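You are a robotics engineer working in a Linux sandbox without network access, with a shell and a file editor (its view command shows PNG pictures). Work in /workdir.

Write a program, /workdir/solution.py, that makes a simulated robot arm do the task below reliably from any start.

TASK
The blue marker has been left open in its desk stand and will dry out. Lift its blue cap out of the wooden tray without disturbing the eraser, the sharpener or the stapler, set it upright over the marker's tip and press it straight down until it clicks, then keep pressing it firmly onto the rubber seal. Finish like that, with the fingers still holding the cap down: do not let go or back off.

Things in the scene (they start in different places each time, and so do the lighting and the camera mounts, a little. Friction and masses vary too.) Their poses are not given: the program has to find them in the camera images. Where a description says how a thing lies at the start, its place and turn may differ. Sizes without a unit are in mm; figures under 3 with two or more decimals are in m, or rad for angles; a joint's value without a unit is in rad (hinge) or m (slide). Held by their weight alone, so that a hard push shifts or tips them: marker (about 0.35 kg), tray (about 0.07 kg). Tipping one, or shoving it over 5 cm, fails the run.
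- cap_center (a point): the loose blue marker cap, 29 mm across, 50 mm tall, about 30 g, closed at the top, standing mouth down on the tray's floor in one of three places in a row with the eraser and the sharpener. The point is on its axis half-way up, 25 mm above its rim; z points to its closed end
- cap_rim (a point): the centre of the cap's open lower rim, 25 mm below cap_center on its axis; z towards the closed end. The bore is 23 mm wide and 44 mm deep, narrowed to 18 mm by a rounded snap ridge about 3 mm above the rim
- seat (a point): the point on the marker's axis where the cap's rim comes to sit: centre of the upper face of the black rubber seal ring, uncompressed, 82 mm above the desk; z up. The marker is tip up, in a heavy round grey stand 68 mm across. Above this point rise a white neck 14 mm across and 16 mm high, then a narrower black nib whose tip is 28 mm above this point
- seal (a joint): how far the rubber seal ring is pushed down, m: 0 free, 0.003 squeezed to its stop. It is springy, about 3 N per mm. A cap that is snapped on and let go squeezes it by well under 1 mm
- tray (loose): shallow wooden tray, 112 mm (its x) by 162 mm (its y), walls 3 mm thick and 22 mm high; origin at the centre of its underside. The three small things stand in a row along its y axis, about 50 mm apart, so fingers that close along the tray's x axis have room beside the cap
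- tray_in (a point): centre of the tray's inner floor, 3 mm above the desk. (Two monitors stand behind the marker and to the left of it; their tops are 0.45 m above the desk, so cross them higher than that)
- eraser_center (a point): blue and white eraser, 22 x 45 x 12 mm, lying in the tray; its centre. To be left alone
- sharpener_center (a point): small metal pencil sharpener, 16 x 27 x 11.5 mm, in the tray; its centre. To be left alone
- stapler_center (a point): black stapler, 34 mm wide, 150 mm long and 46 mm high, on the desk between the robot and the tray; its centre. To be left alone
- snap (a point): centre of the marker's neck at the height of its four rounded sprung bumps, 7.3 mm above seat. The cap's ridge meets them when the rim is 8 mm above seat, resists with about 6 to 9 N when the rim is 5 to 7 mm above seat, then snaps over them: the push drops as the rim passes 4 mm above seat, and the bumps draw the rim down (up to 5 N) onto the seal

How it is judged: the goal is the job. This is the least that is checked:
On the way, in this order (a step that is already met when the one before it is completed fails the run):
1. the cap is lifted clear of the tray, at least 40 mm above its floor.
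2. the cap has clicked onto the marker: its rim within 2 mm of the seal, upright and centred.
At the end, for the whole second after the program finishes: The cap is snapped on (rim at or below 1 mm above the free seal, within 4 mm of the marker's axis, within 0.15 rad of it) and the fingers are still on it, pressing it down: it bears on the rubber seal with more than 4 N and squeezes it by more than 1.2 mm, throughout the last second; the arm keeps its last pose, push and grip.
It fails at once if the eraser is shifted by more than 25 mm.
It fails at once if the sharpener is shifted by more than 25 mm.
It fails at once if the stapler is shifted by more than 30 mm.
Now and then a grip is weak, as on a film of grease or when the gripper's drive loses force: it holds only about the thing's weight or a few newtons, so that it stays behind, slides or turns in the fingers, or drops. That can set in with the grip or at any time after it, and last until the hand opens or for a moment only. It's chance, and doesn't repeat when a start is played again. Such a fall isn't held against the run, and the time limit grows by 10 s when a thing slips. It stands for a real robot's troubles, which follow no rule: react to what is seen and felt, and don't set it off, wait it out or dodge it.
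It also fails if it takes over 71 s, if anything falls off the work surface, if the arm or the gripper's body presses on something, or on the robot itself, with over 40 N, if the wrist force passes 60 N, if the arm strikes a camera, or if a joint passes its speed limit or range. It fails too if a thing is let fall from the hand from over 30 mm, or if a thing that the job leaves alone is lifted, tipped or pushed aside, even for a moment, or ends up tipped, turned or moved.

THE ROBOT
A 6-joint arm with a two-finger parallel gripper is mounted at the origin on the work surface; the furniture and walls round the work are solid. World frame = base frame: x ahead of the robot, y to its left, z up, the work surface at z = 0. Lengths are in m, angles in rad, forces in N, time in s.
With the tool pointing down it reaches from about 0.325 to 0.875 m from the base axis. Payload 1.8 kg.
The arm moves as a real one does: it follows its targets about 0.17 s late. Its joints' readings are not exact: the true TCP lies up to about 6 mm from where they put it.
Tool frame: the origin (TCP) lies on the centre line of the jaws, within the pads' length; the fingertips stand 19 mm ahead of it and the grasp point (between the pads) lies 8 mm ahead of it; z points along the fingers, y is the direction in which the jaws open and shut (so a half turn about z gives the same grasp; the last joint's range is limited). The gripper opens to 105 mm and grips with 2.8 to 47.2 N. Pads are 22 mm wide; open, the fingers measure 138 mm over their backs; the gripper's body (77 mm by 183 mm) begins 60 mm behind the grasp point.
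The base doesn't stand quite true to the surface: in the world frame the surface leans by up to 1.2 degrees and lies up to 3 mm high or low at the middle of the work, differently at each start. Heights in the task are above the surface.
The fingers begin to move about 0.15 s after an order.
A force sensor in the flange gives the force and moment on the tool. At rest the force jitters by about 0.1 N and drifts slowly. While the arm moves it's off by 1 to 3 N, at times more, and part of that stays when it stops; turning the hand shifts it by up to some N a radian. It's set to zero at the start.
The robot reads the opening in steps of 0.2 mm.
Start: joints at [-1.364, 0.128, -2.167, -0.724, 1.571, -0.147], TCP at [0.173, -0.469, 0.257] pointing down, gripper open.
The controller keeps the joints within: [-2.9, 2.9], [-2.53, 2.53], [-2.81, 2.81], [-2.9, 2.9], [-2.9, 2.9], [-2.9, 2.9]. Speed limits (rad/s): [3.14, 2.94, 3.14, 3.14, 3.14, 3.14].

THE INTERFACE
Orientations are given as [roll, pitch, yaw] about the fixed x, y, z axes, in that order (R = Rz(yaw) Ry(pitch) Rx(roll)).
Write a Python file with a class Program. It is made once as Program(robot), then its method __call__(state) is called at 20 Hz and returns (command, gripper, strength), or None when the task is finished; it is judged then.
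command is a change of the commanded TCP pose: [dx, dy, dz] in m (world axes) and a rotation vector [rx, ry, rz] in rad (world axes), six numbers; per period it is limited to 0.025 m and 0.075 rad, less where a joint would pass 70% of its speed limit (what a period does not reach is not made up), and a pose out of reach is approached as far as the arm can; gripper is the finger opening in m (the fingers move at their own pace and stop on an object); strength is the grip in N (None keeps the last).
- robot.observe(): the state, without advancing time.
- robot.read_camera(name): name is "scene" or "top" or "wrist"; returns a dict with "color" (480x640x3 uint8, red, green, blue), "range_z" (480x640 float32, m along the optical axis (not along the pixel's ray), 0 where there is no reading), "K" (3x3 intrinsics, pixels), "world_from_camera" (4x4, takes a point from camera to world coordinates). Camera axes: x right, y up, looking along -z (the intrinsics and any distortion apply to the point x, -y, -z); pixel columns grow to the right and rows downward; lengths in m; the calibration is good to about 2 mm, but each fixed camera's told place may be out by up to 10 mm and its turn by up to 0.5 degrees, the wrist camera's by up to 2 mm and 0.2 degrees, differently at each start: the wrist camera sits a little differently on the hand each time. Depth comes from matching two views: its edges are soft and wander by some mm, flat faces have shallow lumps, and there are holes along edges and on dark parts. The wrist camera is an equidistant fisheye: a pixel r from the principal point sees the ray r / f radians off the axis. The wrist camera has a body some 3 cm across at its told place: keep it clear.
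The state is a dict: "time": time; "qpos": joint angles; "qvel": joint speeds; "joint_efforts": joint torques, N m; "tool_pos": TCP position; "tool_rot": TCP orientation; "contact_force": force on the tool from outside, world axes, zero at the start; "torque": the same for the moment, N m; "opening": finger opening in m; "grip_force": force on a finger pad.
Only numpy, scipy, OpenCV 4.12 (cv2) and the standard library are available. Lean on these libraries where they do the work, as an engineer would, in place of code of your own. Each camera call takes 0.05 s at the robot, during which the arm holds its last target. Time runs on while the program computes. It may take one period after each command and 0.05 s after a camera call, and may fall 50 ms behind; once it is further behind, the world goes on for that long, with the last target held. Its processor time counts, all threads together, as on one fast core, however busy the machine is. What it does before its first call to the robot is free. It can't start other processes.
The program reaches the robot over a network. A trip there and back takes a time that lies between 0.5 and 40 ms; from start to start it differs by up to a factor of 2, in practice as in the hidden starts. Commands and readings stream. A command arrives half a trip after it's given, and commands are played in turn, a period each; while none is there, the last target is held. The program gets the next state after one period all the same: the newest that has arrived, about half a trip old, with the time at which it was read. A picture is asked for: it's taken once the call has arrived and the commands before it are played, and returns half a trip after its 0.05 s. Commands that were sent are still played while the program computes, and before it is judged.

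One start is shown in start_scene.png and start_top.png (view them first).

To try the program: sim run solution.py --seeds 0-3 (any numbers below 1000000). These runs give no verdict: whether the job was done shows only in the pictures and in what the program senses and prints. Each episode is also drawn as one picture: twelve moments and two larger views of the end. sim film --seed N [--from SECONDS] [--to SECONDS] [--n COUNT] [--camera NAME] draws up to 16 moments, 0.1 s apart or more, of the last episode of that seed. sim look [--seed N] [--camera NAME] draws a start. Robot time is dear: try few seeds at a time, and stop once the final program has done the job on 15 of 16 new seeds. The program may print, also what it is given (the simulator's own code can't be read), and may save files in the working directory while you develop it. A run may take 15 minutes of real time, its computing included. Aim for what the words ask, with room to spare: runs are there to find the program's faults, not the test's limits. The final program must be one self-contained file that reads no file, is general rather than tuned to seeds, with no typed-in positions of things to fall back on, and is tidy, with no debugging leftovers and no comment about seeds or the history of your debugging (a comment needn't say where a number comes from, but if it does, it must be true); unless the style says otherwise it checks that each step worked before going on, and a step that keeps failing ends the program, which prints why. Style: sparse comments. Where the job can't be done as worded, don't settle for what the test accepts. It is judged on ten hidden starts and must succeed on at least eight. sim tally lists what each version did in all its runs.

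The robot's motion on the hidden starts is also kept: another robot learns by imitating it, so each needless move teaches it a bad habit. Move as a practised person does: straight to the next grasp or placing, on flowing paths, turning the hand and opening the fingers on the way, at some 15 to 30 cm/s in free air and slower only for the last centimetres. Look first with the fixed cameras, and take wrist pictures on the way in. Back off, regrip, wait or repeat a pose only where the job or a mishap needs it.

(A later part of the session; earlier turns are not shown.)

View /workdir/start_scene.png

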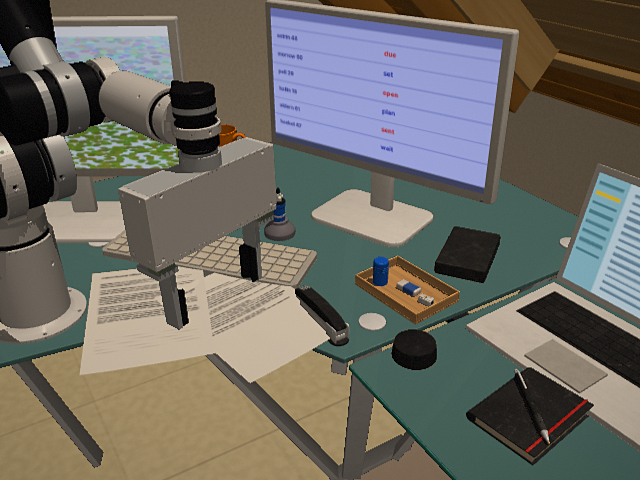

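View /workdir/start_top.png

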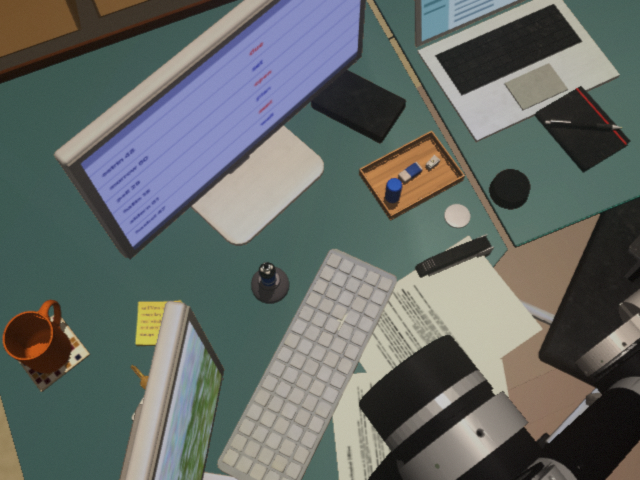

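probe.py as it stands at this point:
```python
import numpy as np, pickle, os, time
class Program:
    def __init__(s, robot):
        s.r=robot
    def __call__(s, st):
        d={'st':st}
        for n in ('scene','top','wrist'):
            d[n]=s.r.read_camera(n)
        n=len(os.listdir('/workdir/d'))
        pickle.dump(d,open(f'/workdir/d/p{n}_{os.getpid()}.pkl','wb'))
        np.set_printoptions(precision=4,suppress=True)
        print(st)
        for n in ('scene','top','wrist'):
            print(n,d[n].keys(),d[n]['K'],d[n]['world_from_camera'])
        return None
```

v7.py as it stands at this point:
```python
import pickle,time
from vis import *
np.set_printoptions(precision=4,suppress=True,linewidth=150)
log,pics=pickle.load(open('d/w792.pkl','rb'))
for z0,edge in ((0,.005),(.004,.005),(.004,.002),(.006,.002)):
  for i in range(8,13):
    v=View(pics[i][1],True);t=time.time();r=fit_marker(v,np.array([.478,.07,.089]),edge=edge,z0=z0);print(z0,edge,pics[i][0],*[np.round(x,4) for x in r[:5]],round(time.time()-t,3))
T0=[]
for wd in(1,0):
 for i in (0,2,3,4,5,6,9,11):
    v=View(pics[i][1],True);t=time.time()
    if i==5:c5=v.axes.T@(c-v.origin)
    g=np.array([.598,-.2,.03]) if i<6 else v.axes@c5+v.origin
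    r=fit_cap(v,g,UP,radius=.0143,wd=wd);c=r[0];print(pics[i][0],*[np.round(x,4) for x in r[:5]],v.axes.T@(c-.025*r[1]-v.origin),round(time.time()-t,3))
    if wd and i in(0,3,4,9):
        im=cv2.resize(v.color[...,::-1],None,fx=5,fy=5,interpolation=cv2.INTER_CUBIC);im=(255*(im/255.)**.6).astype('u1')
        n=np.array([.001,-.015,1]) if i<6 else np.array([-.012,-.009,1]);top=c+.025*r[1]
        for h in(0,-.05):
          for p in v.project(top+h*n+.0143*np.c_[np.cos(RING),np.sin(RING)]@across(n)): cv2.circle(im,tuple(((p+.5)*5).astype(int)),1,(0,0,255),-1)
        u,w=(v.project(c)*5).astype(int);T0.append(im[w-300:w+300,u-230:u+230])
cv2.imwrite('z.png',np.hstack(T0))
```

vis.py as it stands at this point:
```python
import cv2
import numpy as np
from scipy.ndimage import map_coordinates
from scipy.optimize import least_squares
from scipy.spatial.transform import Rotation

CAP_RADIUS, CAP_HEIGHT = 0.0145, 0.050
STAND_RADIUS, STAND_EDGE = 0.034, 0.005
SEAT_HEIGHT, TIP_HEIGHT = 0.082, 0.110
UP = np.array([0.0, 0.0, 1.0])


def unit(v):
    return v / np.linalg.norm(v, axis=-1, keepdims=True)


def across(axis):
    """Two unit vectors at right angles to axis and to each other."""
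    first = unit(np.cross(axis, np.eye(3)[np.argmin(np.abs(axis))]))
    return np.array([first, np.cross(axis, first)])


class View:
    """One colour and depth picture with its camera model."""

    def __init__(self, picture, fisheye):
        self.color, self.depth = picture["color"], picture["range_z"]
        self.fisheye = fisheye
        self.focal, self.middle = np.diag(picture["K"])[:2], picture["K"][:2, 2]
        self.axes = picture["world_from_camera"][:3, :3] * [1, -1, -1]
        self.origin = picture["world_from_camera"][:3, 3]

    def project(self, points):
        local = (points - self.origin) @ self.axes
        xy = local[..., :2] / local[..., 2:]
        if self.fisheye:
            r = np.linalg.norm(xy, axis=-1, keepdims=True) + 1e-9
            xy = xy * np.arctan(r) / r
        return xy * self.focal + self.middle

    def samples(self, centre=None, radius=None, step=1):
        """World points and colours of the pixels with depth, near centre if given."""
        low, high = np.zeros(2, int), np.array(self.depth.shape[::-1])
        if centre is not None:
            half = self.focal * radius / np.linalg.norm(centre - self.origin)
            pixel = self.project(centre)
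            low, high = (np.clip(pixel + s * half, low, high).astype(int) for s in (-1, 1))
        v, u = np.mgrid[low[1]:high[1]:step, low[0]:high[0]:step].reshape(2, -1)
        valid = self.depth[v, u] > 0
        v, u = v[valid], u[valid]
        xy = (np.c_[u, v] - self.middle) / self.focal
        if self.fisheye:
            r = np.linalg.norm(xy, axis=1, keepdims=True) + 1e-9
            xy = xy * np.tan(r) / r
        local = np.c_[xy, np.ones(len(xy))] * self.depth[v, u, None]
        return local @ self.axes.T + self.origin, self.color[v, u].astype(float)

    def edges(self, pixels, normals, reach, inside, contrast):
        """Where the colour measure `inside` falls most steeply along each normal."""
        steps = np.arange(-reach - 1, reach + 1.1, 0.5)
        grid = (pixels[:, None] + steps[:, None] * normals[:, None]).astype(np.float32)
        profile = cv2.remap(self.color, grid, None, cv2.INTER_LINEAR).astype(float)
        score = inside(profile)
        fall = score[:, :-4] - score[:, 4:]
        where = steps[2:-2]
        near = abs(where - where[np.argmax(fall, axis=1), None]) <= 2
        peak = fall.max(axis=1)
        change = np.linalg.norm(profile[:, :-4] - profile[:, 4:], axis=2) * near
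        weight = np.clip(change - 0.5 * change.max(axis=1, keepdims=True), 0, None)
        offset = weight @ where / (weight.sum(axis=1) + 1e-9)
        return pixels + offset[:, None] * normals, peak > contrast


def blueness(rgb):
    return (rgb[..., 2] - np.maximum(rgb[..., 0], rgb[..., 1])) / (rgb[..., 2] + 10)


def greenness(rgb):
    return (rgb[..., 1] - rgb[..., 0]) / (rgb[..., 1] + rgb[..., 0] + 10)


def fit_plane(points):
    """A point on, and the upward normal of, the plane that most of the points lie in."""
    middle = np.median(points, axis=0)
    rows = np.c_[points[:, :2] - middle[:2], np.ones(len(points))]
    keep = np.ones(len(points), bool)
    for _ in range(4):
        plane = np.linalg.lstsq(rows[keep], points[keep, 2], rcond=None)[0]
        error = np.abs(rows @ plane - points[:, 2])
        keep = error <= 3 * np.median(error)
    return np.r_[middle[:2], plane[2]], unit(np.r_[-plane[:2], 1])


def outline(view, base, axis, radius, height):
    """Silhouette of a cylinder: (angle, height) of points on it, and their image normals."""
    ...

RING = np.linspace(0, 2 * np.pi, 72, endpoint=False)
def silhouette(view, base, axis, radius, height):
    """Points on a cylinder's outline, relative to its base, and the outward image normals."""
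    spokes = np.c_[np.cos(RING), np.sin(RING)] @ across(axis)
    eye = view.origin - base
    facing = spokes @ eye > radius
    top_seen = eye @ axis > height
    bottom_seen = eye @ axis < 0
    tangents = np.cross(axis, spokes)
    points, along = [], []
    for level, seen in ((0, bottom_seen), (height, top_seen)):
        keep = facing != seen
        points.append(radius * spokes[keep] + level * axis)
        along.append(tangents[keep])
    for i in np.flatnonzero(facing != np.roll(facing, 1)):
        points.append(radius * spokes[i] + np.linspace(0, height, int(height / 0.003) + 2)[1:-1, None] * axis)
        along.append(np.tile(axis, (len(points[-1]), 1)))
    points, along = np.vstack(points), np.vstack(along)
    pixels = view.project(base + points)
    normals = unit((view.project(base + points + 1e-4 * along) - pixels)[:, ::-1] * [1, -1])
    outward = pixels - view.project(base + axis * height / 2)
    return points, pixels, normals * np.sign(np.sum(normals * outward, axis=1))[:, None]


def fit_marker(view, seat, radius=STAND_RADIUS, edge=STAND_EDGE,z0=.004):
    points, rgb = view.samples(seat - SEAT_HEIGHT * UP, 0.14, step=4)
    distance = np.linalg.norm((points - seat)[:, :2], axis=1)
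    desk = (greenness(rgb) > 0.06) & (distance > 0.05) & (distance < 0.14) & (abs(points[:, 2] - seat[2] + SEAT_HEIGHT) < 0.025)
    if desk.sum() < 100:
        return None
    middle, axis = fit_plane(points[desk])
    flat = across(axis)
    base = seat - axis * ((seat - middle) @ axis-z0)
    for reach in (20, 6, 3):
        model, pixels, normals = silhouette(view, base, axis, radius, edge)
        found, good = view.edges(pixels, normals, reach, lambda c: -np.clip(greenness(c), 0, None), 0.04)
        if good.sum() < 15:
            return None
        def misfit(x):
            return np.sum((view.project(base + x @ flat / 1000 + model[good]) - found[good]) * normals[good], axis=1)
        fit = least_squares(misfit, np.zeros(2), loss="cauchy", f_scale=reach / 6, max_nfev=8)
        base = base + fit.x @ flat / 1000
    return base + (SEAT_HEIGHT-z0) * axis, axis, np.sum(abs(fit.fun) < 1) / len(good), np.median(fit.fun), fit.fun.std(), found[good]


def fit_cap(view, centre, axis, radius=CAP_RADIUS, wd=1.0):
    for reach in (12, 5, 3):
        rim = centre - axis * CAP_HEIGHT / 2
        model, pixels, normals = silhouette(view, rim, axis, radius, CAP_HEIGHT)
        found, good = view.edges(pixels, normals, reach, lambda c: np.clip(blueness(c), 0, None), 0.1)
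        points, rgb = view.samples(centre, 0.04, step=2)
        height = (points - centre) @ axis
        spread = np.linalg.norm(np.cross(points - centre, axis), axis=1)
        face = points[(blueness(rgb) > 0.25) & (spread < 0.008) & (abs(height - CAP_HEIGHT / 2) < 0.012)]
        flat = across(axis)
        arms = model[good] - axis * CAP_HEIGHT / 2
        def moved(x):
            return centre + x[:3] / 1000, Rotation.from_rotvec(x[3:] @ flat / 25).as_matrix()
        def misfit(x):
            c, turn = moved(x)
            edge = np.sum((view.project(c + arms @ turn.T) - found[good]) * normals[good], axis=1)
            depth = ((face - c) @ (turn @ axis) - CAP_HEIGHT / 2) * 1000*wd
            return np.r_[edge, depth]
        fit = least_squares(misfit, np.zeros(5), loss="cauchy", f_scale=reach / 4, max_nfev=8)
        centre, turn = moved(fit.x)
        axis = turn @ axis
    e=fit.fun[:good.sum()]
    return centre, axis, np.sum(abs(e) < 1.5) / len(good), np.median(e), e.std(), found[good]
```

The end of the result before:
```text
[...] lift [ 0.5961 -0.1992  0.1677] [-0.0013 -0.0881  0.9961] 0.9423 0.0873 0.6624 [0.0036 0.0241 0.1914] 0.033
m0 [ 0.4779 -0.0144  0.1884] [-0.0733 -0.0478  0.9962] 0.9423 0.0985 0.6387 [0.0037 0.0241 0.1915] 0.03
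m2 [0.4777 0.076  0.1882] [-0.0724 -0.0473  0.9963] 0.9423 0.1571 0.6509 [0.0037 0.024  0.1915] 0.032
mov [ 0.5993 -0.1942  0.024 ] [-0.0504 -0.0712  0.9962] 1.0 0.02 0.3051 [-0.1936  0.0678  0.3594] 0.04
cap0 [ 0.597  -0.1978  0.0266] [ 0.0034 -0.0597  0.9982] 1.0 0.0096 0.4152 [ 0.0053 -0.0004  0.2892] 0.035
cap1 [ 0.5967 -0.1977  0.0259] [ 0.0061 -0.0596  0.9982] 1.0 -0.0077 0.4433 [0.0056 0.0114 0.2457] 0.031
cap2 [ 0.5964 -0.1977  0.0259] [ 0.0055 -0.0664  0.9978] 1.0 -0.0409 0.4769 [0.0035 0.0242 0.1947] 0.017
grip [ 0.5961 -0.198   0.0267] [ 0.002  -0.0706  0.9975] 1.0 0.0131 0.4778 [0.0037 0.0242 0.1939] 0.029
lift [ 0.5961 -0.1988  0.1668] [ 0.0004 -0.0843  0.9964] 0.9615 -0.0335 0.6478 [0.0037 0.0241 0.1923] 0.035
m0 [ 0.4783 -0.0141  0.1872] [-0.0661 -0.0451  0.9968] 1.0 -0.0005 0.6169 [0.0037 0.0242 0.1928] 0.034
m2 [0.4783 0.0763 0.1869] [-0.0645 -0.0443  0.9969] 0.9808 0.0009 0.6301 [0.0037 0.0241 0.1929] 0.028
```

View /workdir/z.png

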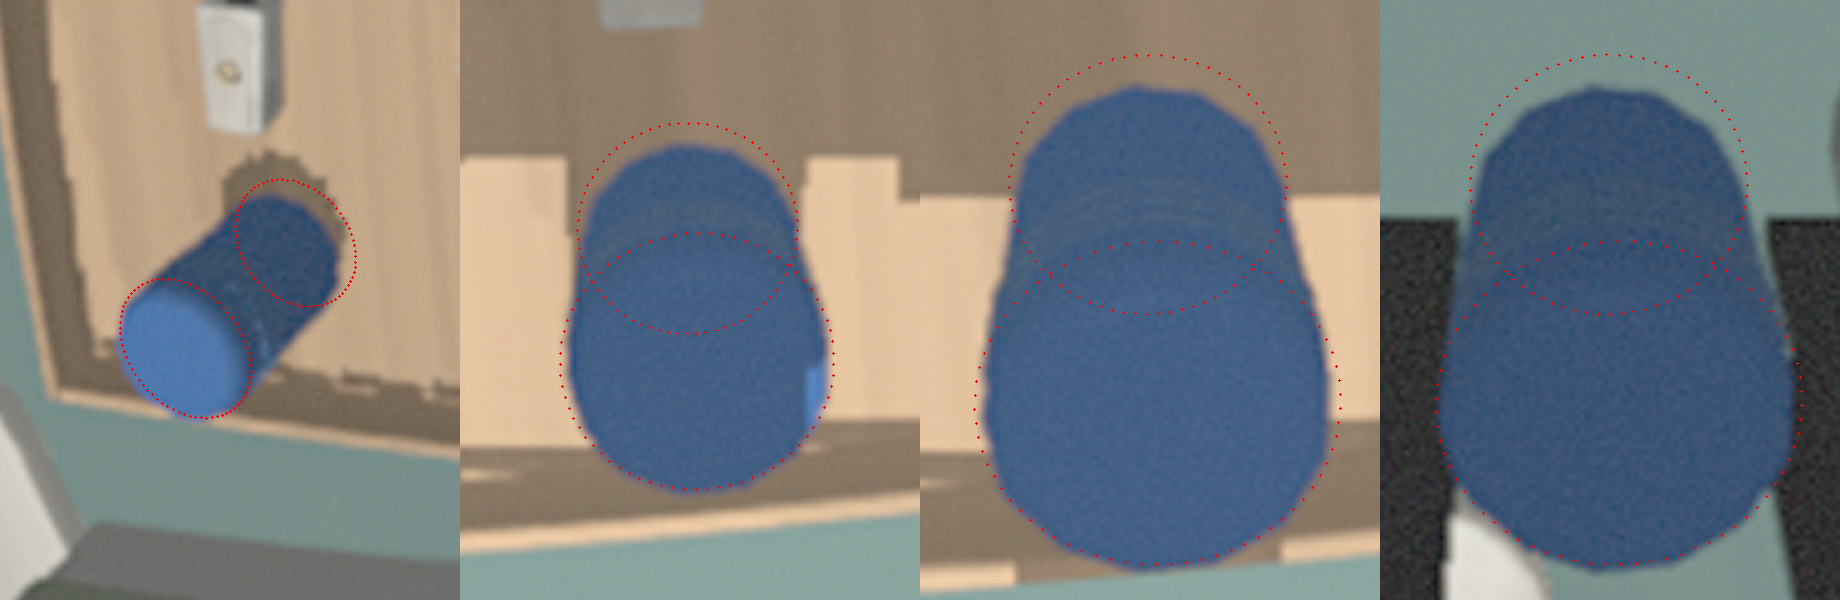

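```bash
cd /workdir; cat > v9.py <<'E'
import pickle,time
from vis import *
np.set_printoptions(precision=4,suppress=True,linewidth=150)
log,pics=pickle.load(open('d/w792.pkl','rb'))
n=unit(np.array([.0012,-.0153,1]))
for i in (0,2,3,4,5):
    v=View(pics[i][1],True);r=fit_cap(v,np.array([.598,-.2,.03]),UP,radius=.0143);top=r[0]+.025*r[1];f=r[5]
    p,c=v.samples(top,.03);d=np.hypot(*(p-top)[:,:2].T);k=(d<.008)&(p[:,2]>.04)
    print(' face normal',fit_plane(p[k])[1],[round(np.median(p[(d>a)&(d<a+.002)&(p[:,2]>.04),2])*1e3,1) for a in np.arange(0,.014,.002)])
    ring=np.linspace(0,2*np.pi,200);sp=np.c_[np.cos(ring),np.sin(ring)]@across(n)
    def res(x):
        b=top+np.r_[x[:2],0]/1e3-.05*n
        P=v.project(np.vstack([b+x[2]/1e3*sp,b+x[3]/1e3*sp+x[4]/1e3*n])).astype('f4');h=cv2.convexHull(P)
        return np.array([cv2.pointPolygonTest(h,(float(a),float(b)),True) for a,b in f])
    for free in([0,1,2,3,4],[0,1,2,4]):
        def g(y):
            x=np.zeros(5);x[free]=y
            if 3 not in free:x[3]=x[2]
            return res(x)
        s=least_squares(g,np.array([.5,.5,14,14,47.])[free],diff_step=None,jac=lambda y:np.array([(g(y+e*.05)-g(y))/.05 for e in np.eye(len(y))]).T,loss='soft_l1');print(i,s.x,s.fun.std(),top[:2]+s.x[:2]/1e3)
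E
python3 v9.py | sed 's/np.float64//g'
```

```text
 face normal [ 0.0029 -0.039   0.9992] [(57.1), (56.8), (56.7), (56.5), (55.7), (51.7), (50.9)]
0 [ 3.5468  3.8477 14.012  13.9567 46.2855] 0.31526271820975155 [ 0.5964 -0.1979]
0 [ 3.5184  3.8183 13.9808 46.2918] 0.3155828216928373 [ 0.5964 -0.198 ]
 face normal [ 0.0067 -0.0452  0.999 ] [(55.0), (54.9), (54.9), (54.9), (54.7), (54.1), (49.9)]
2 [-0.1932  3.174  14.681  14.4468 41.5376] 0.35074822304144215 [ 0.5969 -0.1974]
2 [-0.1826  2.982  14.5201 41.7608] 0.3587713372581043 [ 0.597  -0.1976]
 face normal [-0.0014 -0.0231  0.9997] [(54.2), (54.4), (54.3), (54.3), (54.2), (53.4), (50.7)]
3 [-0.3056  3.4823 14.7374 14.3688 42.9294] 0.3441122914814902 [ 0.5967 -0.1973]
3 [-0.2897  3.1743 14.4817 43.236 ] 0.37057442534993285 [ 0.5967 -0.1976]
 face normal [-0.0011 -0.0229  0.9997] [(53.8), (53.8), (53.9), (53.9), (53.8), (52.9), (50.7)]
4 [-0.1199  3.4426 14.2849 14.366  45.25  ] 0.47422475596655467 [ 0.5964 -0.1978]
4 [-0.1212  3.5131 14.3423 45.1965] 0.475536801816407 [ 0.5964 -0.1978]
 face normal [ 0.0057 -0.0263  0.9996] [(53.8), (53.8), (53.8), (53.8), (53.8), (52.8), (51.5)]
5 [-0.0528  3.6797 14.4639 14.5895 44.598 ] 0.4933412459513479 [ 0.5962 -0.1976]
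5 [-0.0537  3.797  14.56   44.4903] 0.4980097406318371 [ 0.5962 -0.1975]
```

```bash
cd /workdir; sed -i '/print/d;/for n in (.scene.,.top.,.wrist.):$/{x;s/^/x/;/xx/{x;d};x}' probe.py; sed -i "s#p{n}_#q{n}_#" probe.py; sim run probe.py --seeds 12,20,25,27 | grep seed; cat > v10.py <<'E'
import pickle,glob
from vis import *
im=np.full((900,1800,3),255,'u1')
for f in sorted(glob.glob('d/p*'))[:1]:
  d=pickle.load(open(f,'rb'));q=d['st']['qpos'][0];e=np.array([[np.cos(q),np.sin(q),0],[-np.sin(q),np.cos(q),0],[0,0,1]])
  for n in('scene','top'):
    p,c=View(d[n],False).samples();p=p@e.T;k=(abs(p[:,1])<.2)&(p[:,2]>.2);p=p[k];c=c[k]
    for a,b,off in((p[:,0]+.2,p[:,2],0),(p[:,0]+.2,p[:,1]+.4,900)):
        u=(a*1000).astype(int);v=(900-b*1000).astype(int);k=(u>=0)&(u<900)&(v>=0)&(v<900);im[v[k],u[k]+off]=(0,0,0) if n=='scene' else (0,0,255)
  print(e@d['st']['tool_pos'])
for g in range(0,1800,50): im[::4,g]=128;im[g%900,::4]=128
cv2.imwrite('h.png',im)
E
python3 v10.py
```

View /workdir/h.png

```text
seed 12: ran (1.53 s)
seed 20: ran (1.52 s)
seed 25: ran (1.52 s)
seed 27: ran (1.56 s)
[0.49409992 0.07310122 0.25660067]
```

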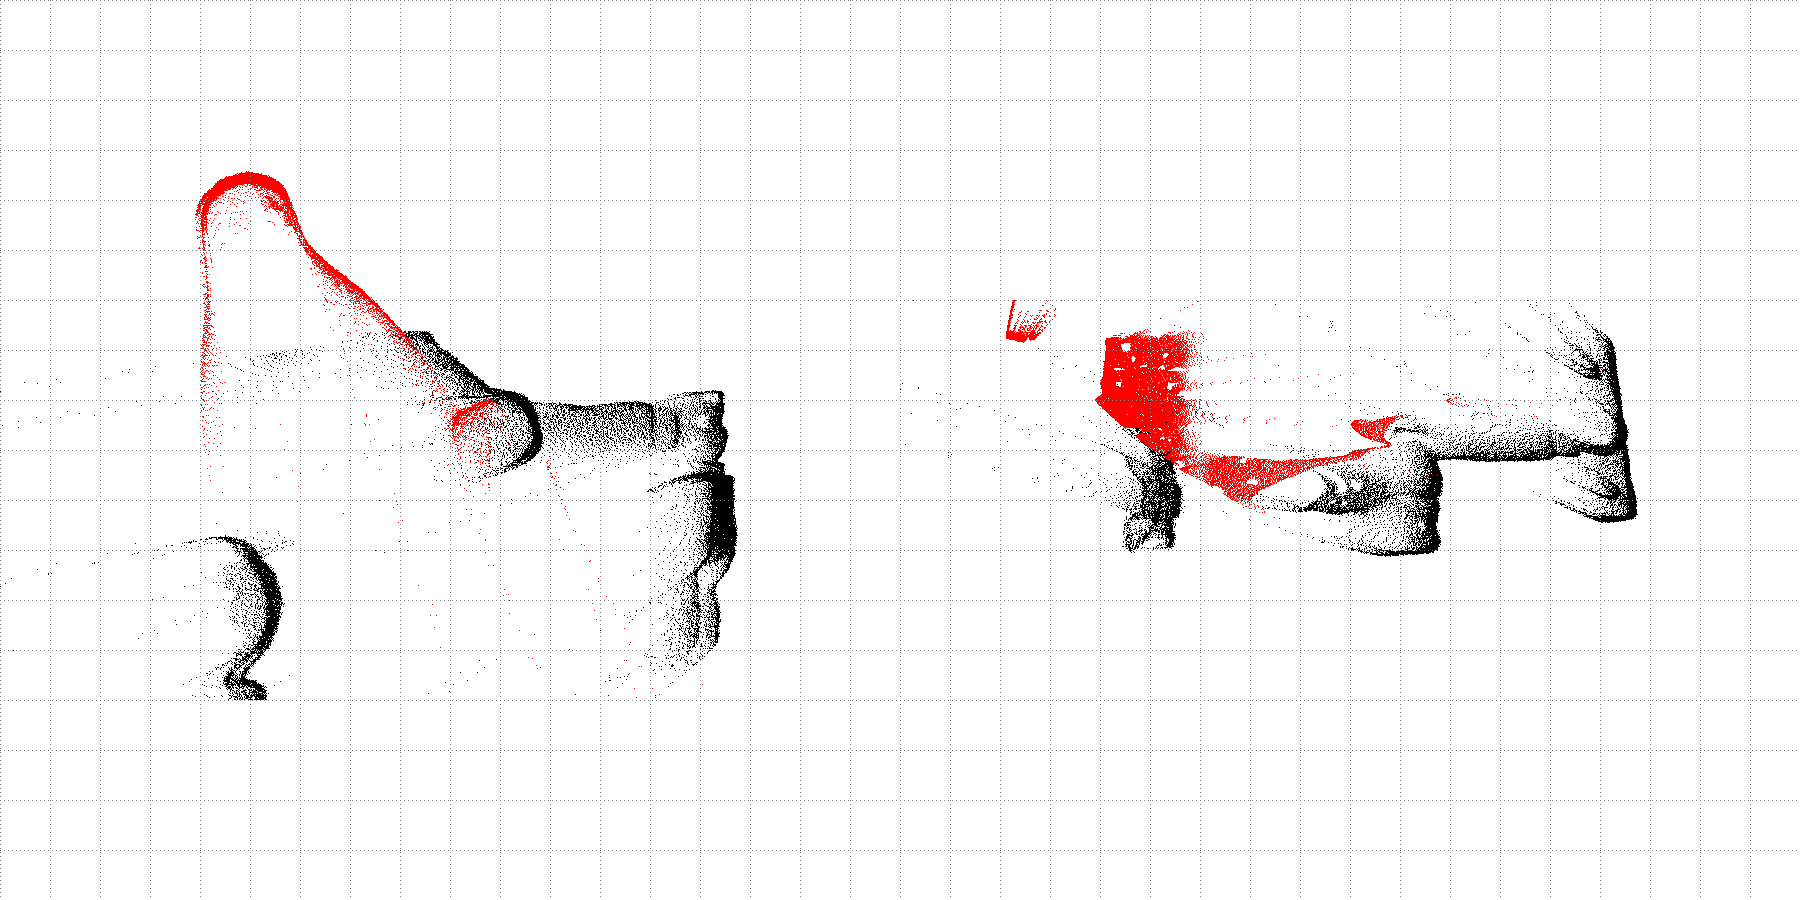

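```bash
cd /workdir; cat > solution.py <<'E'
"""Take the marker's cap out of the tray, click it onto the marker and hold it down."""
from collections import deque, namedtuple

import cv2
import numpy as np
from scipy.interpolate import BPoly
from scipy.optimize import least_squares
from scipy.spatial import cKDTree
from scipy.spatial.transform import Rotation

PERIOD = 0.05
UP = np.array([0.0, 0.0, 1.0])

CAP_RADIUS, CAP_HEIGHT = 0.01435, 0.050
CAP_SHOULDER = 0.045  # where the closed end starts to round off
STAND_RADIUS, STAND_EDGE = 0.034, (0.002, 0.007)
SEAT_HEIGHT, NIB_HEIGHT = 0.082, 0.028

WRIST_SETBACK, WRIST_OFFSET, WRIST_LINK = 0.205, 0.073, 0.195
GRIP_HEIGHT = 0.040  # TCP above the cap's rim
LEAN = 0.15  # towards the camera's side: a better view, and the wrist further from the monitors
OPEN, GRIP_FORCE, PRESS_FORCE = 0.060, 40.0, 15.0
SPEED, TURN_RATE, SPEEDING_UP, SLOWING_DOWN = 0.28, 1.0, 0.6, 0.3

# The centre of the cap's rim or of the marker's seat, and the axis through it.
Pose = namedtuple("Pose", "point axis")


class Mishap(Exception):
    """A step went wrong in a way that a new grasp may mend."""


class GiveUp(Exception):
    """The job cannot be finished."""


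def unit(v):
    return v / np.linalg.norm(v, axis=-1, keepdims=True)


def across(axis):
    """Two unit vectors at right angles to axis and to each other."""
    first = unit(np.cross(axis, np.eye(3)[np.argmin(np.abs(axis))]))
    return np.array([first, np.cross(axis, first)])


def off_axis(points, pose):
    return np.linalg.norm(np.cross(points - pose.point, pose.axis), axis=-1)


def swing(start, end):
    """The shortest rotation from one direction to another."""
    return Rotation.align_vectors(end, start)[0]


def hand_rotation(yaw, lean, up):
    return swing(UP, up) * Rotation.from_euler("xyz", [np.pi, lean, yaw])


def blueness(rgb):
    return np.clip(rgb[..., 2] - np.maximum(rgb[..., 0], rgb[..., 1]), 0, None) / (rgb[..., 2] + 10)


def greenness(rgb):
    return np.clip(rgb[..., 1] - rgb[..., 0], 0, None) / (rgb[..., 1] + rgb[..., 0] + 10)


def brownness(rgb):
    return (rgb[..., 0] - rgb[..., 2]) / (rgb[..., 0] + rgb[..., 2] + 10)


class View:
    """One colour and depth picture with its camera model."""

    def __init__(self, picture, fisheye):
        self.color, self.depth, self.fisheye = picture["color"], picture["range_z"], fisheye
        self.focal, self.middle = np.diag(picture["K"])[:2], picture["K"][:2, 2]
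        self.axes = picture["world_from_camera"][:3, :3] * [1, -1, -1]
        self.origin = picture["world_from_camera"][:3, 3]

    def project(self, points):
        local = (points - self.origin) @ self.axes
        xy = local[..., :2] / local[..., 2:]
        if self.fisheye:
            r = np.linalg.norm(xy, axis=-1, keepdims=True) + 1e-9
            xy = xy * np.arctan(r) / r
        return xy * self.focal + self.middle

    def samples(self, centre=None, radius=None, step=1):
        """World points and colours of the pixels with depth, round centre if it is given."""
        low, high = np.zeros(2, int), np.array(self.depth.shape[::-1])
        if centre is not None:
            half = self.focal * radius / np.linalg.norm(centre - self.origin)
            low, high = (np.clip(self.project(centre) + s * half, low, high).astype(int) for s in (-1, 1))
        v, u = np.mgrid[low[1]:high[1]:step, low[0]:high[0]:step].reshape(2, -1)
        valid = self.depth[v, u] > 0
        v, u = v[valid], u[valid]
        xy = (np.c_[u, v] - self.middle) / self.focal
        if self.fisheye:
            r = np.linalg.norm(xy, axis=1, keepdims=True) + 1e-9
            xy = xy * np.tan(r) / r
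        local = np.c_[xy, np.ones(len(xy))] * self.depth[v, u, None]
        return local @ self.axes.T + self.origin, self.color[v, u].astype(float)

    def outline(self, pose, radius, low, high):
        """Points on the silhouette of a cylinder, their pixels and outward image normals."""
        angles = np.linspace(0, 2 * np.pi, 72, endpoint=False)
        spokes = np.c_[np.cos(angles), np.sin(angles)] @ across(pose.axis)
        eye = self.origin - pose.point
        facing = spokes @ eye > radius
        points, tangents = [], []
        for level, face_seen in ((low, eye @ pose.axis < low), (high, eye @ pose.axis > high)):
            edge = spokes[facing != face_seen]
            points.append(radius * edge + level * pose.axis)
            tangents.append(np.cross(pose.axis, edge))
        levels = np.arange(low + 0.003, high, 0.003)[:, None]
        for spoke in spokes[facing != np.roll(facing, 1)]:
            points.append(radius * spoke + levels * pose.axis)
            tangents.append(np.tile(pose.axis, (len(levels), 1)))
        points = pose.point + np.vstack(points)
        pixels = self.project(points)
        normals = unit((self.project(points + 1e-4 * np.vstack(tangents)) - pixels)[:, ::-1] * [1, -1])
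        outward = pixels - self.project(pose.point + pose.axis * (low + high) / 2)
        return points, pixels, normals * np.sign(np.sum(normals * outward, axis=1))[:, None]

    def edges(self, pixels, normals, reach, inside, contrast):
        """Where the colour measure `inside` drops along each normal, and whether it does."""
        steps = np.arange(-reach - 1, reach + 1.1, 0.5)
        grid = (pixels[:, None] + steps[:, None] * normals[:, None]).astype(np.float32)
        profile = cv2.remap(self.color, grid, None, cv2.INTER_LINEAR).astype(float)
        where, score = steps[2:-2], inside(profile)
        drop = score[:, :-4] - score[:, 4:]
        near = abs(where - where[np.argmax(drop, axis=1), None]) <= 2
        change = np.linalg.norm(profile[:, :-4] - profile[:, 4:], axis=2) * near
        weight = np.clip(change - 0.5 * change.max(axis=1, keepdims=True), 0, None)
        offset = weight @ where / (weight.sum(axis=1) + 1e-9)
        return pixels + offset[:, None] * normals, drop.max(axis=1) > contrast


def fit_desk(points, rgb):
    """The plane of the green desk top, or None if too little of it is seen."""
    points = points[(greenness(rgb) > 0.06) & (blueness(rgb) < 0.15) & (abs(points[:, 2]) < 0.04)]
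    if len(points) < 100:
        return None
    middle = np.median(points[:, :2], axis=0)
    rows = np.c_[points[:, :2] - middle, np.ones(len(points))]
    keep = np.ones(len(points), bool)
    for _ in range(4):
        plane = np.linalg.lstsq(rows[keep], points[keep, 2], rcond=None)[0]
        error = abs(rows @ plane - points[:, 2])
        keep = error <= 3 * np.median(error)
    return Pose(np.r_[middle, plane[2]], unit(np.r_[-plane[:2], 1]))


def neighbours(points, places, radius):
    return cKDTree(points).query_ball_point(places, radius, return_length=True)


class Survey:
    """What a fixed camera shows within the arm's reach; good to about a centimetre."""

    def __init__(self, view):
        points, rgb = view.samples()
        radius = np.hypot(points[:, 0], points[:, 1])
        reachable = (radius > 0.25) & (radius < 0.9)
        self.points, self.rgb = points[reachable], rgb[reachable]
        self.desk = fit_desk(self.points[::20], self.rgb[::20])
        if self.desk is None:
            raise GiveUp("the desk is not in view")
        self.height = (self.points - self.desk.point) @ self.desk.axis
        self.blue = blueness(self.rgb) > 0.3

    def layer(self, low, high, mask=True):
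        return self.points[(self.height > low) & (self.height < high) & mask, :2]

    def upright(self, xy, height):
        point, axis = np.r_[xy, 0], self.desk.axis
        return Pose(point + UP * (height - (point - self.desk.point) @ axis), axis)

    def marker(self):
        """A slim thing of the marker's height with a blue barrel."""
        barrel, head = self.layer(0.035, 0.085, self.blue), self.layer(0.07, 0.12)
        score = np.minimum(4 * neighbours(barrel, barrel, 0.02), neighbours(head, barrel, 0.025))
        if score.max(initial=0) < 20:
            return None
        near = np.linalg.norm(head - barrel[np.argmax(score)], axis=1) < 0.025
        return self.upright(np.median(head[near], axis=0), SEAT_HEIGHT)

    def standing_cap(self):
        """A blue top at the cap's height with nothing taller beside it."""
        top = self.layer(0.036, 0.065, self.blue)
        score = neighbours(top, top, 0.016) - neighbours(self.layer(0.07, 0.15), top, 0.025)
        if score.max(initial=0) < 20:
            return None
        near = np.linalg.norm(top - top[np.argmax(score)], axis=1) < 0.022
        return self.upright(top[near].mean(axis=0), 0.003)

    def tray_heading(self, cap):
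        """The direction of the long side of the wooden tray round the cap."""
        wood = self.layer(-0.015, 0.035, brownness(self.rgb) > 0.28)
        wood = wood[np.linalg.norm(wood - cap.point[:2], axis=1) < 0.17]
        cells = ((wood - cap.point[:2]) / 0.004 + 45).astype(int)
        grid = np.zeros((90, 90), np.uint8)
        grid[cells[:, 0], cells[:, 1]] = 1
        count, labels, stats, _ = cv2.connectedComponentsWithStats(grid)
        if count < 2:
            raise GiveUp("the tray is not in view")
        tray = wood[labels[cells[:, 0], cells[:, 1]] == 1 + np.argmax(stats[1:, cv2.CC_STAT_AREA])]
        corners = cv2.boxPoints(cv2.minAreaRect(tray.astype(np.float32)))
        side = max(corners[1] - corners[0], corners[2] - corners[1], key=np.linalg.norm)
        return np.arctan2(side[1], side[0])

    def obstacles(self, tcp):
        """Points on the tall things, without stray depth readings and the arm itself."""
        points = self.points[(self.height > 0.13) & (self.height < 0.5)][::2]
        heading = unit(tcp[:2])
        along = np.clip(points[:, :2] @ heading, 0, np.linalg.norm(tcp[:2]))
        points = points[np.linalg.norm(points[:, :2] - along[:, None] * heading, axis=1) > 0.2]
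        _, cell, count = np.unique(np.floor(points[:, :2] / 0.006) @ [1000, 1], return_inverse=True,
                                   return_counts=True)
        return cKDTree(points[count[cell] >= 8])


def fit_marker(view, guess):
    """The seat from the stand's outline on the desk, or None."""
    desk = fit_desk(*view.samples(guess.point - SEAT_HEIGHT * guess.axis, 0.14, step=5))
    if desk is None:
        return None
    flat = across(desk.axis) / 1000
    foot = guess.point - desk.axis * ((guess.point - desk.point) @ desk.axis)
    for reach in (24, 8, 3):
        model, pixels, normals = view.outline(Pose(foot, desk.axis), STAND_RADIUS, *STAND_EDGE)
        found, seen = view.edges(pixels, normals, reach, lambda rgb: -greenness(rgb), 0.04)
        if seen.sum() < 20:
            return None
        fit = least_squares(lambda x: np.sum((view.project(model + x @ flat) - found) * normals, axis=1)[seen],
                            np.zeros(2), loss="cauchy", f_scale=reach / 6, max_nfev=8)
        foot = foot + fit.x @ flat
    if np.sum(abs(fit.fun) < 1.2) < 0.45 * len(seen):
        return None
    return Pose(foot + SEAT_HEIGHT * desk.axis, desk.axis)


def fit_cap(view, guess):
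    """The cap's pose from its outline and the depth of its closed end, or None."""
    cap = guess
    points, rgb = view.samples(cap.point + cap.axis * CAP_HEIGHT / 2, 0.05, step=2)
    points = points[blueness(rgb) > 0.22]
    for reach in (20, 8, 3):
        model, pixels, normals = view.outline(cap, CAP_RADIUS, 0, CAP_SHOULDER)
        found, seen = view.edges(pixels, normals, reach, blueness, 0.1)
        if seen.sum() < 30:
            return None
        on_end = (off_axis(points, cap) < 0.007) & (abs((points - cap.point) @ cap.axis - CAP_HEIGHT) < 0.02)
        end = points[on_end]

        def moved(x):
            return cap.point + x[:3] / 1000, Rotation.from_rotvec(x[3:] @ across(cap.axis) / 50).as_matrix()

        def misfit(x):
            rim, turn = moved(x)
            edge = np.sum((view.project(rim + (model - cap.point) @ turn.T) - found) * normals, axis=1)
            return np.r_[edge[seen], 1000 * ((end - rim) @ (turn @ cap.axis) - CAP_HEIGHT)]

        fit = least_squares(misfit, np.zeros(5), loss="cauchy", f_scale=reach / 4, max_nfev=8)
        rim, turn = moved(fit.x)
        cap = Pose(rim, turn @ cap.axis)
    return cap if np.sum(abs(fit.fun[:seen.sum()]) < 1.5) > 0.6 * len(seen) else None


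def arm_heading(tcp, rotation):
    """Joint 1's angle for a tool pose, and the place of the wrist."""
    wrist = tcp - rotation.apply([0, 0, WRIST_SETBACK])
    return np.arctan2(wrist[1], wrist[0]) - np.arcsin(WRIST_OFFSET / np.hypot(*wrist[:2])), wrist


def clearance(obstacles, tcp, rotation):
    """The least gap from the gripper's body, the camera and the wrist to the obstacles."""
    body = np.mgrid[-0.039:0.039:5j, -0.092:0.092:11j, -0.15:-0.052:3j].reshape(3, -1).T
    heading, wrist = arm_heading(tcp, rotation)
    link = unit(np.cross(rotation.apply([0, 0, 1]), [-np.sin(heading), np.cos(heading), 0]))
    parts = ((tcp + rotation.apply(body), 0.0),
             (tcp + rotation.apply([[0.071, 0, -0.136]]), 0.02),
             (wrist - np.linspace(0, WRIST_LINK, 12)[:, None] * link, 0.036))
    return min(obstacles.query(points, distance_upper_bound=0.1)[0].min() - radius for points, radius in parts)


class Program:
    def __init__(self, robot):
        self.robot = robot
        self.opening = OPEN
        self.velocity = np.zeros(3)
        self.held = None  # the cap's pose in the tool frame
        self.forces = deque(maxlen=4)
        self.steps = self.job()

    def __call__(self, state):
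        self.state = state
        self.forces.append(state["contact_force"])
        try:
            command = next(self.steps, None)
        except GiveUp as reason:
            print(f"Stopped: {reason}.")
            return None
        return None if command is None else (command, self.opening, GRIP_FORCE)

    # Seeing and feeling

    def view(self, camera):
        return View(self.robot.read_camera(camera), fisheye=camera == "wrist")

    def measured_pose(self):
        return self.state["tool_pos"], Rotation.from_euler("xyz", self.state["tool_rot"])

    def tool_pose_in(self, view):
        """Where the tool was when a wrist picture was taken."""
        rotation = Rotation.from_matrix(view.axes) * self.mount_rotation.inv()
        return view.origin - rotation.apply(self.mount_point), rotation

    def look_at_held_cap(self, view):
        tcp, rotation = self.tool_pose_in(view)
        for slide in (0, 0.012, -0.012):
            guess = Pose(tcp + rotation.apply(self.held.point - slide * self.held.axis),
                         rotation.apply(self.held.axis))
            if cap := fit_cap(view, guess):
                self.cap = cap
                self.held = Pose(rotation.inv().apply(cap.point - tcp), rotation.inv().apply(cap.axis))
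                return
        raise Mishap("the cap is not seen between the fingers")

    def rim_height(self):
        tcp, rotation = self.measured_pose()
        return (tcp + rotation.apply(self.held.point) - self.seat.point) @ self.seat.axis

    def push(self):
        return (self.state["contact_force"] - self.force_zero) @ self.seat.axis

    # Moving

    def step(self, position, rotation):
        if self.held and self.state["opening"] < 1.4 * CAP_RADIUS:
            raise Mishap("the cap slipped out of the fingers")
        command = np.r_[position - self.position, (rotation * self.rotation.inv()).as_rotvec()]
        self.position, self.rotation, self.velocity = position, rotation, command[:3] / PERIOD
        yield command

    def hold(self, seconds):
        for _ in range(round(seconds / PERIOD)):
            yield from self.step(self.position, self.rotation)

    def glide(self, goal, rotation, leave=None, arrive=None, speed=SPEED, end_speed=0.0, until=0.0, watch=None):
        """Follow a curve to goal, turning on the way, until only `until` of it is left.

        `leave` and `arrive` are the curve's handles at its ends; `watch` may end the move early.
        """
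        start, pace = self.position, np.linalg.norm(self.velocity)
        third = (goal - start) / 3
        if leave is None:
            leave = self.velocity / pace * np.linalg.norm(third) if pace > 0.02 else third
        handles = np.array([start, start + leave, goal - third if arrive is None else goal + arrive, goal])
        path = BPoly(handles[:, None], [0, 1])(np.linspace(0, 1, 80))
        marks = np.r_[0, np.cumsum(np.linalg.norm(np.diff(path, axis=0), axis=1))]
        left = max(marks[-1], 1e-4)
        first, turn = self.rotation, (rotation * self.rotation.inv()).as_rotvec()
        turn_length = max(left - 0.04, 0.7 * left)
        speed = min(speed, TURN_RATE * turn_length / (1.5 * np.linalg.norm(turn) + 1e-9))
        done = 0.0
        while left > until and not (watch and watch()):
            braking = np.sqrt(end_speed ** 2 + 2 * SLOWING_DOWN * left) - SLOWING_DOWN * PERIOD / 2
            pace = min(speed, pace + SPEEDING_UP * PERIOD, max(braking, 0.01))
            done, left = done + pace * PERIOD, left - pace * PERIOD
            share = min(done / turn_length, 1)
            yield from self.step(np.array([np.interp(done, marks, c) for c in path.T]),
                                 Rotation.from_rotvec(turn * share ** 2 * (3 - 2 * share)) * first)

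    def close_fingers(self):
        self.opening = 0.0
        openings = deque(maxlen=3)
        for _ in range(round(2 / PERIOD)):
            yield from self.hold(PERIOD)
            openings.append(self.state["opening"])
            if len(openings) == 3 and max(openings) < 0.04 and np.ptp(openings) < 0.0005:
                break
        if abs(self.state["opening"] - 2 * CAP_RADIUS) > 0.005:
            raise Mishap("the fingers did not close on the cap")

    def open_fingers(self):
        self.held, self.opening = None, OPEN
        for _ in range(round(1 / PERIOD)):
            if self.state["opening"] > 0.04:
                break
            yield from self.hold(PERIOD)

    # Planning

    def capping_pose(self, held, yaw, height):
        """The tool pose that puts the held cap on the marker's axis, `height` above the seat."""
        rotation = hand_rotation(yaw, 0, self.seat.axis) * swing(held.axis, -UP)
        return self.seat.point + height * self.seat.axis - rotation.apply(held.point), rotation

    def capping_yaw(self):
        """The least turn of the hand that keeps it well clear of the monitors."""
        now = self.rotation.as_euler("xyz")[2]

        def cost(yaw):
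            tcp, rotation = self.capping_pose(self.held, yaw, 0.02)
            if abs(arm_heading(tcp, rotation)[0] - yaw) > 2.8:
                return np.inf
            return abs(yaw - now) + 100 * max(0.04 - clearance(self.obstacles, tcp, rotation), 0)

        return min(np.arange(-3.0, -1.0, 0.1), key=cost)

    # The job

    def job(self):
        self.position, self.rotation = self.measured_pose()
        self.survey_scene()
        for _ in range(4):
            try:
                yield from self.pick()
                yield from self.carry()
                yield from self.press_on()
                return
            except Mishap as mishap:
                print(f"At {self.state['time']:.1f} s {mishap}.")
                yield from self.find_cap_again()
        raise GiveUp("four grasps in a row went wrong")

    def survey_scene(self):
        wrist = self.view("wrist")
        self.mount_point = self.rotation.inv().apply(wrist.origin - self.position)
        self.mount_rotation = self.rotation.inv() * Rotation.from_matrix(wrist.axes)
        survey = Survey(self.view("top"))
        self.cap, self.seat = survey.standing_cap(), survey.marker()
        if not self.cap:
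            raise GiveUp("the cap is not in view")
        self.up = survey.desk.axis
        self.obstacles = survey.obstacles(self.position)
        yaw = self.rotation.as_euler("xyz")[2]
        self.grasp_yaw = yaw + (survey.tray_heading(self.cap) - yaw + np.pi / 2) % np.pi - np.pi / 2

    def pick(self):
        def above(height):
            return self.cap.point + (GRIP_HEIGHT + height) * self.cap.axis

        rotation = hand_rotation(self.grasp_yaw, LEAN, self.up)
        yield from self.glide(above(0.04), rotation, arrive=0.1 * UP, end_speed=0.08, until=0.06)
        for distance in (0.03, 0.0, 0.0):
            view = self.view("wrist")
            if cap := fit_cap(view, self.cap):
                break
            yield from self.glide(above(0.04), rotation, end_speed=0.03, until=distance)
        else:
            raise Mishap("the cap is not where it was seen")
        centre = cap.point + cap.axis * CAP_HEIGHT / 2
        self.cap = Pose(centre - self.up * CAP_HEIGHT / 2, self.up)
        yield from self.glide(above(0.03), rotation, arrive=0.025 * UP, end_speed=0.12)
        yield from self.glide(above(0), rotation)
        yield from self.close_fingers()
        self.take_hold()

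    def take_hold(self):
        tcp, rotation = self.measured_pose()
        self.held = Pose(rotation.inv().apply(self.cap.point - tcp), rotation.inv().apply(self.cap.axis))

    def carry(self):
        self.seat = self.seat or Survey(self.view("scene")).marker()
        if not self.seat:
            raise GiveUp("the marker is not in view")
        self.yaw = self.capping_yaw()

        def hover(height):
            return self.capping_pose(self.held, self.yaw, NIB_HEIGHT + height)

        yield from self.glide(*hover(0.02), leave=0.14 * UP, arrive=0.06 * UP, end_speed=0.05, until=0.05)
        for _ in range(4):
            before = hover(0)[0]
            view = self.view("wrist")
            self.look_at_held_cap(view)
            seat = fit_marker(view, self.seat)
            self.seat = seat or self.seat
            lined_up = np.linalg.norm(np.cross(hover(0)[0] - self.position, UP)) < 0.003
            if seat and lined_up and np.linalg.norm(hover(0)[0] - before) < 0.003:
                return
            yield from self.glide(*hover(0.015), arrive=0.015 * UP, end_speed=0.05)
        raise GiveUp("the cap could not be lined up with the marker")

    def press_on(self):
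        def at(height):
            return self.capping_pose(self.held, self.yaw, height)

        yield from self.glide(*at(0.024), arrive=0.008 * self.seat.axis, speed=0.06, end_speed=0.04)
        self.force_zero = np.mean(self.forces, axis=0)
        yield from self.glide(*at(0.011), speed=0.04, end_speed=0.015, watch=lambda: self.push() > 6)
        firm = 0
        for _ in range(round(8 / PERIOD)):
            shortfall = 1 - self.push() / PRESS_FORCE
            firm = firm + 1 if shortfall < 0.15 else 0
            if firm >= 8 or self.rim_height() < -0.008:
                break
            travel = np.clip(shortfall, -0.3, 1) * 0.012 * PERIOD
            yield from self.step(self.position - travel * self.seat.axis, self.rotation)
        self.look_at_held_cap(self.view("wrist"))

    def find_cap_again(self):
        raise GiveUp("lost")
        yield
E
cat > dev.py <<'E'
import sys,pickle,time,os
sys.path.insert(0,'/workdir')
import numpy as np, solution as S
np.set_printoptions(precision=4,suppress=True,linewidth=170)
EV=[]
def wrap(name):
    f=getattr(S,name)
    def g(v,guess):
        t=time.process_time();r=f(v,guess);EV.append((name,guess,r,time.process_time()-t,len(P0.pics)-1));return r
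    setattr(S,name,g)
wrap('fit_cap');wrap('fit_marker')
class Rob:
    def __init__(s,r,o): s.r=r;s.o=o
    def observe(s): return s.r.observe()
    def read_camera(s,n):
        c=s.r.read_camera(n);s.o.pics.append((n,c,s.o.state));return c
class Program(S.Program):
    def __init__(s,r):
        global P0;P0=s
        s.pics=[];s.log=[];super().__init__(Rob(r,s))
    def fault(s,st,out): return out
    def __call__(s,st):
        try: out=super().__call__(st)
        except Exception:
            s.dump();raise
        ex=(s.rim_height(),s.push()) if s.held and hasattr(s,'force_zero') else None
        s.log.append((st,s.position.copy(),ex,s.opening))
        if out is None: s.dump()
        return out and s.fault(st,out)
    def dump(s):
        top=[c for n,c,_ in s.pics if n=='top'][0];i=int(top['world_from_camera'][0,3]*1e5)
        pickle.dump((s.log,s.pics,[(a,tuple(b),c and tuple(c),d,e) for a,b,c,d,e in EV]),open(f'/workdir/d/r{i}.pkl','wb'))
        print('log',i,'t',round(s.state['time'],1),'yaw',getattr(s,'yaw',None),'q',s.state['qpos'].round(2))
        if os.path.exists('/workdir/verbose'):
            for n,g,r,t,k in EV: print(n,k,round(s.pics[k][2]['time'],2),g.point,r and (r.point-g.point)*1000,r and r.axis,round(t,3))
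        if s.held and hasattr(s,'force_zero'):
            e=s.cap.point-s.seat.point
            print('END push %.1f rim(kin) %.1f seen'%(s.push(),s.rim_height()*1e3),(e*1000).round(1),'tilt %.3f'%np.linalg.norm(np.cross(s.cap.axis,s.seat.axis)),'F',(s.state['contact_force']-s.force_zero).round(1),'clear %.3f'%S.clearance(s.obstacles,s.position,s.rotation))
            tr=[x[2] for x in s.log if x[2] and x[2][0]<.013]
            print(' '.join('%.1f:%.0f'%(a*1e3,b) for a,b in tr[-70:][::2]))
E
cat > t1.py <<'E'
import pickle,glob,time
from solution import *
np.set_printoptions(precision=3,suppress=True,linewidth=170)
for f in sorted(glob.glob('d/[pq]*')):
    d=pickle.load(open(f,'rb'));t=time.process_time();s=Survey(View(d['top'],False));c=s.standing_cap();m=s.marker();h=s.tray_heading(c);o=s.obstacles(d['st']['tool_pos']);t=time.process_time()-t
    p=Program(None);p.seat=m;p.obstacles=o;p.rotation=hand_rotation(-1.57,LEAN,UP);R=p.rotation.inv();p.held=Pose(R.apply([0,0,-.04]),R.apply(UP));t2=time.process_time();y=p.capping_yaw();t2=time.process_time()-t2
    s2=Survey(View(d['scene'],False));m2=s2.marker();c2=s2.standing_cap()
    print(f,c.point,m.point,round(h,2),o.n,round(t,2),round(y,2),round(clearance(o,*p.capping_pose(p.held,y,.02)),3),round(t2,3),m2 and m2.point,c2 and c2.point)
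print(p.rotation.apply([0,0,1]),p.rotation.apply([1,0,0]))
E
python3 t1.py
```

```text
d/p0_865.pkl [ 0.599 -0.201  0.008] [0.478 0.075 0.09 ] -1.48 18666 0.26 -1.6 0.049 0.094 None [ 0.593 -0.208  0.015]
d/p1_869.pkl [ 0.573 -0.271  0.002] [0.532 0.107 0.088] 1.38 15829 0.35 -2.3 0.04 0.126 None [ 0.559 -0.268  0.001]
d/p2_867.pkl [ 0.586 -0.281 -0.004] [0.496 0.076 0.079] 1.52 13928 0.25 -1.6 0.046 0.144 None [ 0.598 -0.302  0.005]
d/p3_868.pkl [ 0.593 -0.299  0.005] [0.519 0.06  0.082] 1.44 6867 0.21 -1.7 0.041 0.109 None [ 0.592 -0.289 -0.004]
d/p4_907.pkl [ 0.577 -0.266 -0.009] [0.541 0.009 0.075] 1.39 17637 0.26 -2.0 0.042 0.209 [0.537 0.015 0.083] [ 0.584 -0.265 -0.001]
d/p5_905.pkl [ 0.582 -0.317 -0.004] [0.473 0.14  0.075] 1.43 11872 0.18 -1.5 0.024 0.094 None [ 0.586 -0.311  0.005]
Traceback (most recent call last):
  File "/workdir/t1.py", line 6, in <module>
    p=Program(None);p.seat=m;p.obstacles=o;p.rotation=hand_rotation(-1.57,LEAN,UP);R=p.rotation.inv();p.held=Pose(R.apply([0,0,-.04]),R.apply(UP));t2=time.process_time();y=p.capping_yaw();t2=time.process_time()-t2
                                                                                                                                                                            ~~~~~~~~~~~~~^^
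  File "/workdir/solution.py", line 411, in capping_yaw
    return min(np.arange(-3.0, -1.0, 0.1), key=cost)
  File "/workdir/solution.py", line 406, in cost
    tcp, rotation = self.capping_pose(self.held, yaw, 0.02)
                    ~~~~~~~~~~~~~~~~~^^^^^^^^^^^^^^^^^^^^^^
  File "/workdir/solution.py", line 398, in capping_pose
    rotation = hand_rotation(yaw, 0, self.seat.axis) * swing(held.axis, -UP)
                                     ^^^^^^^^^^^^^^
AttributeError: 'NoneType' object has no attribute 'axis'
```

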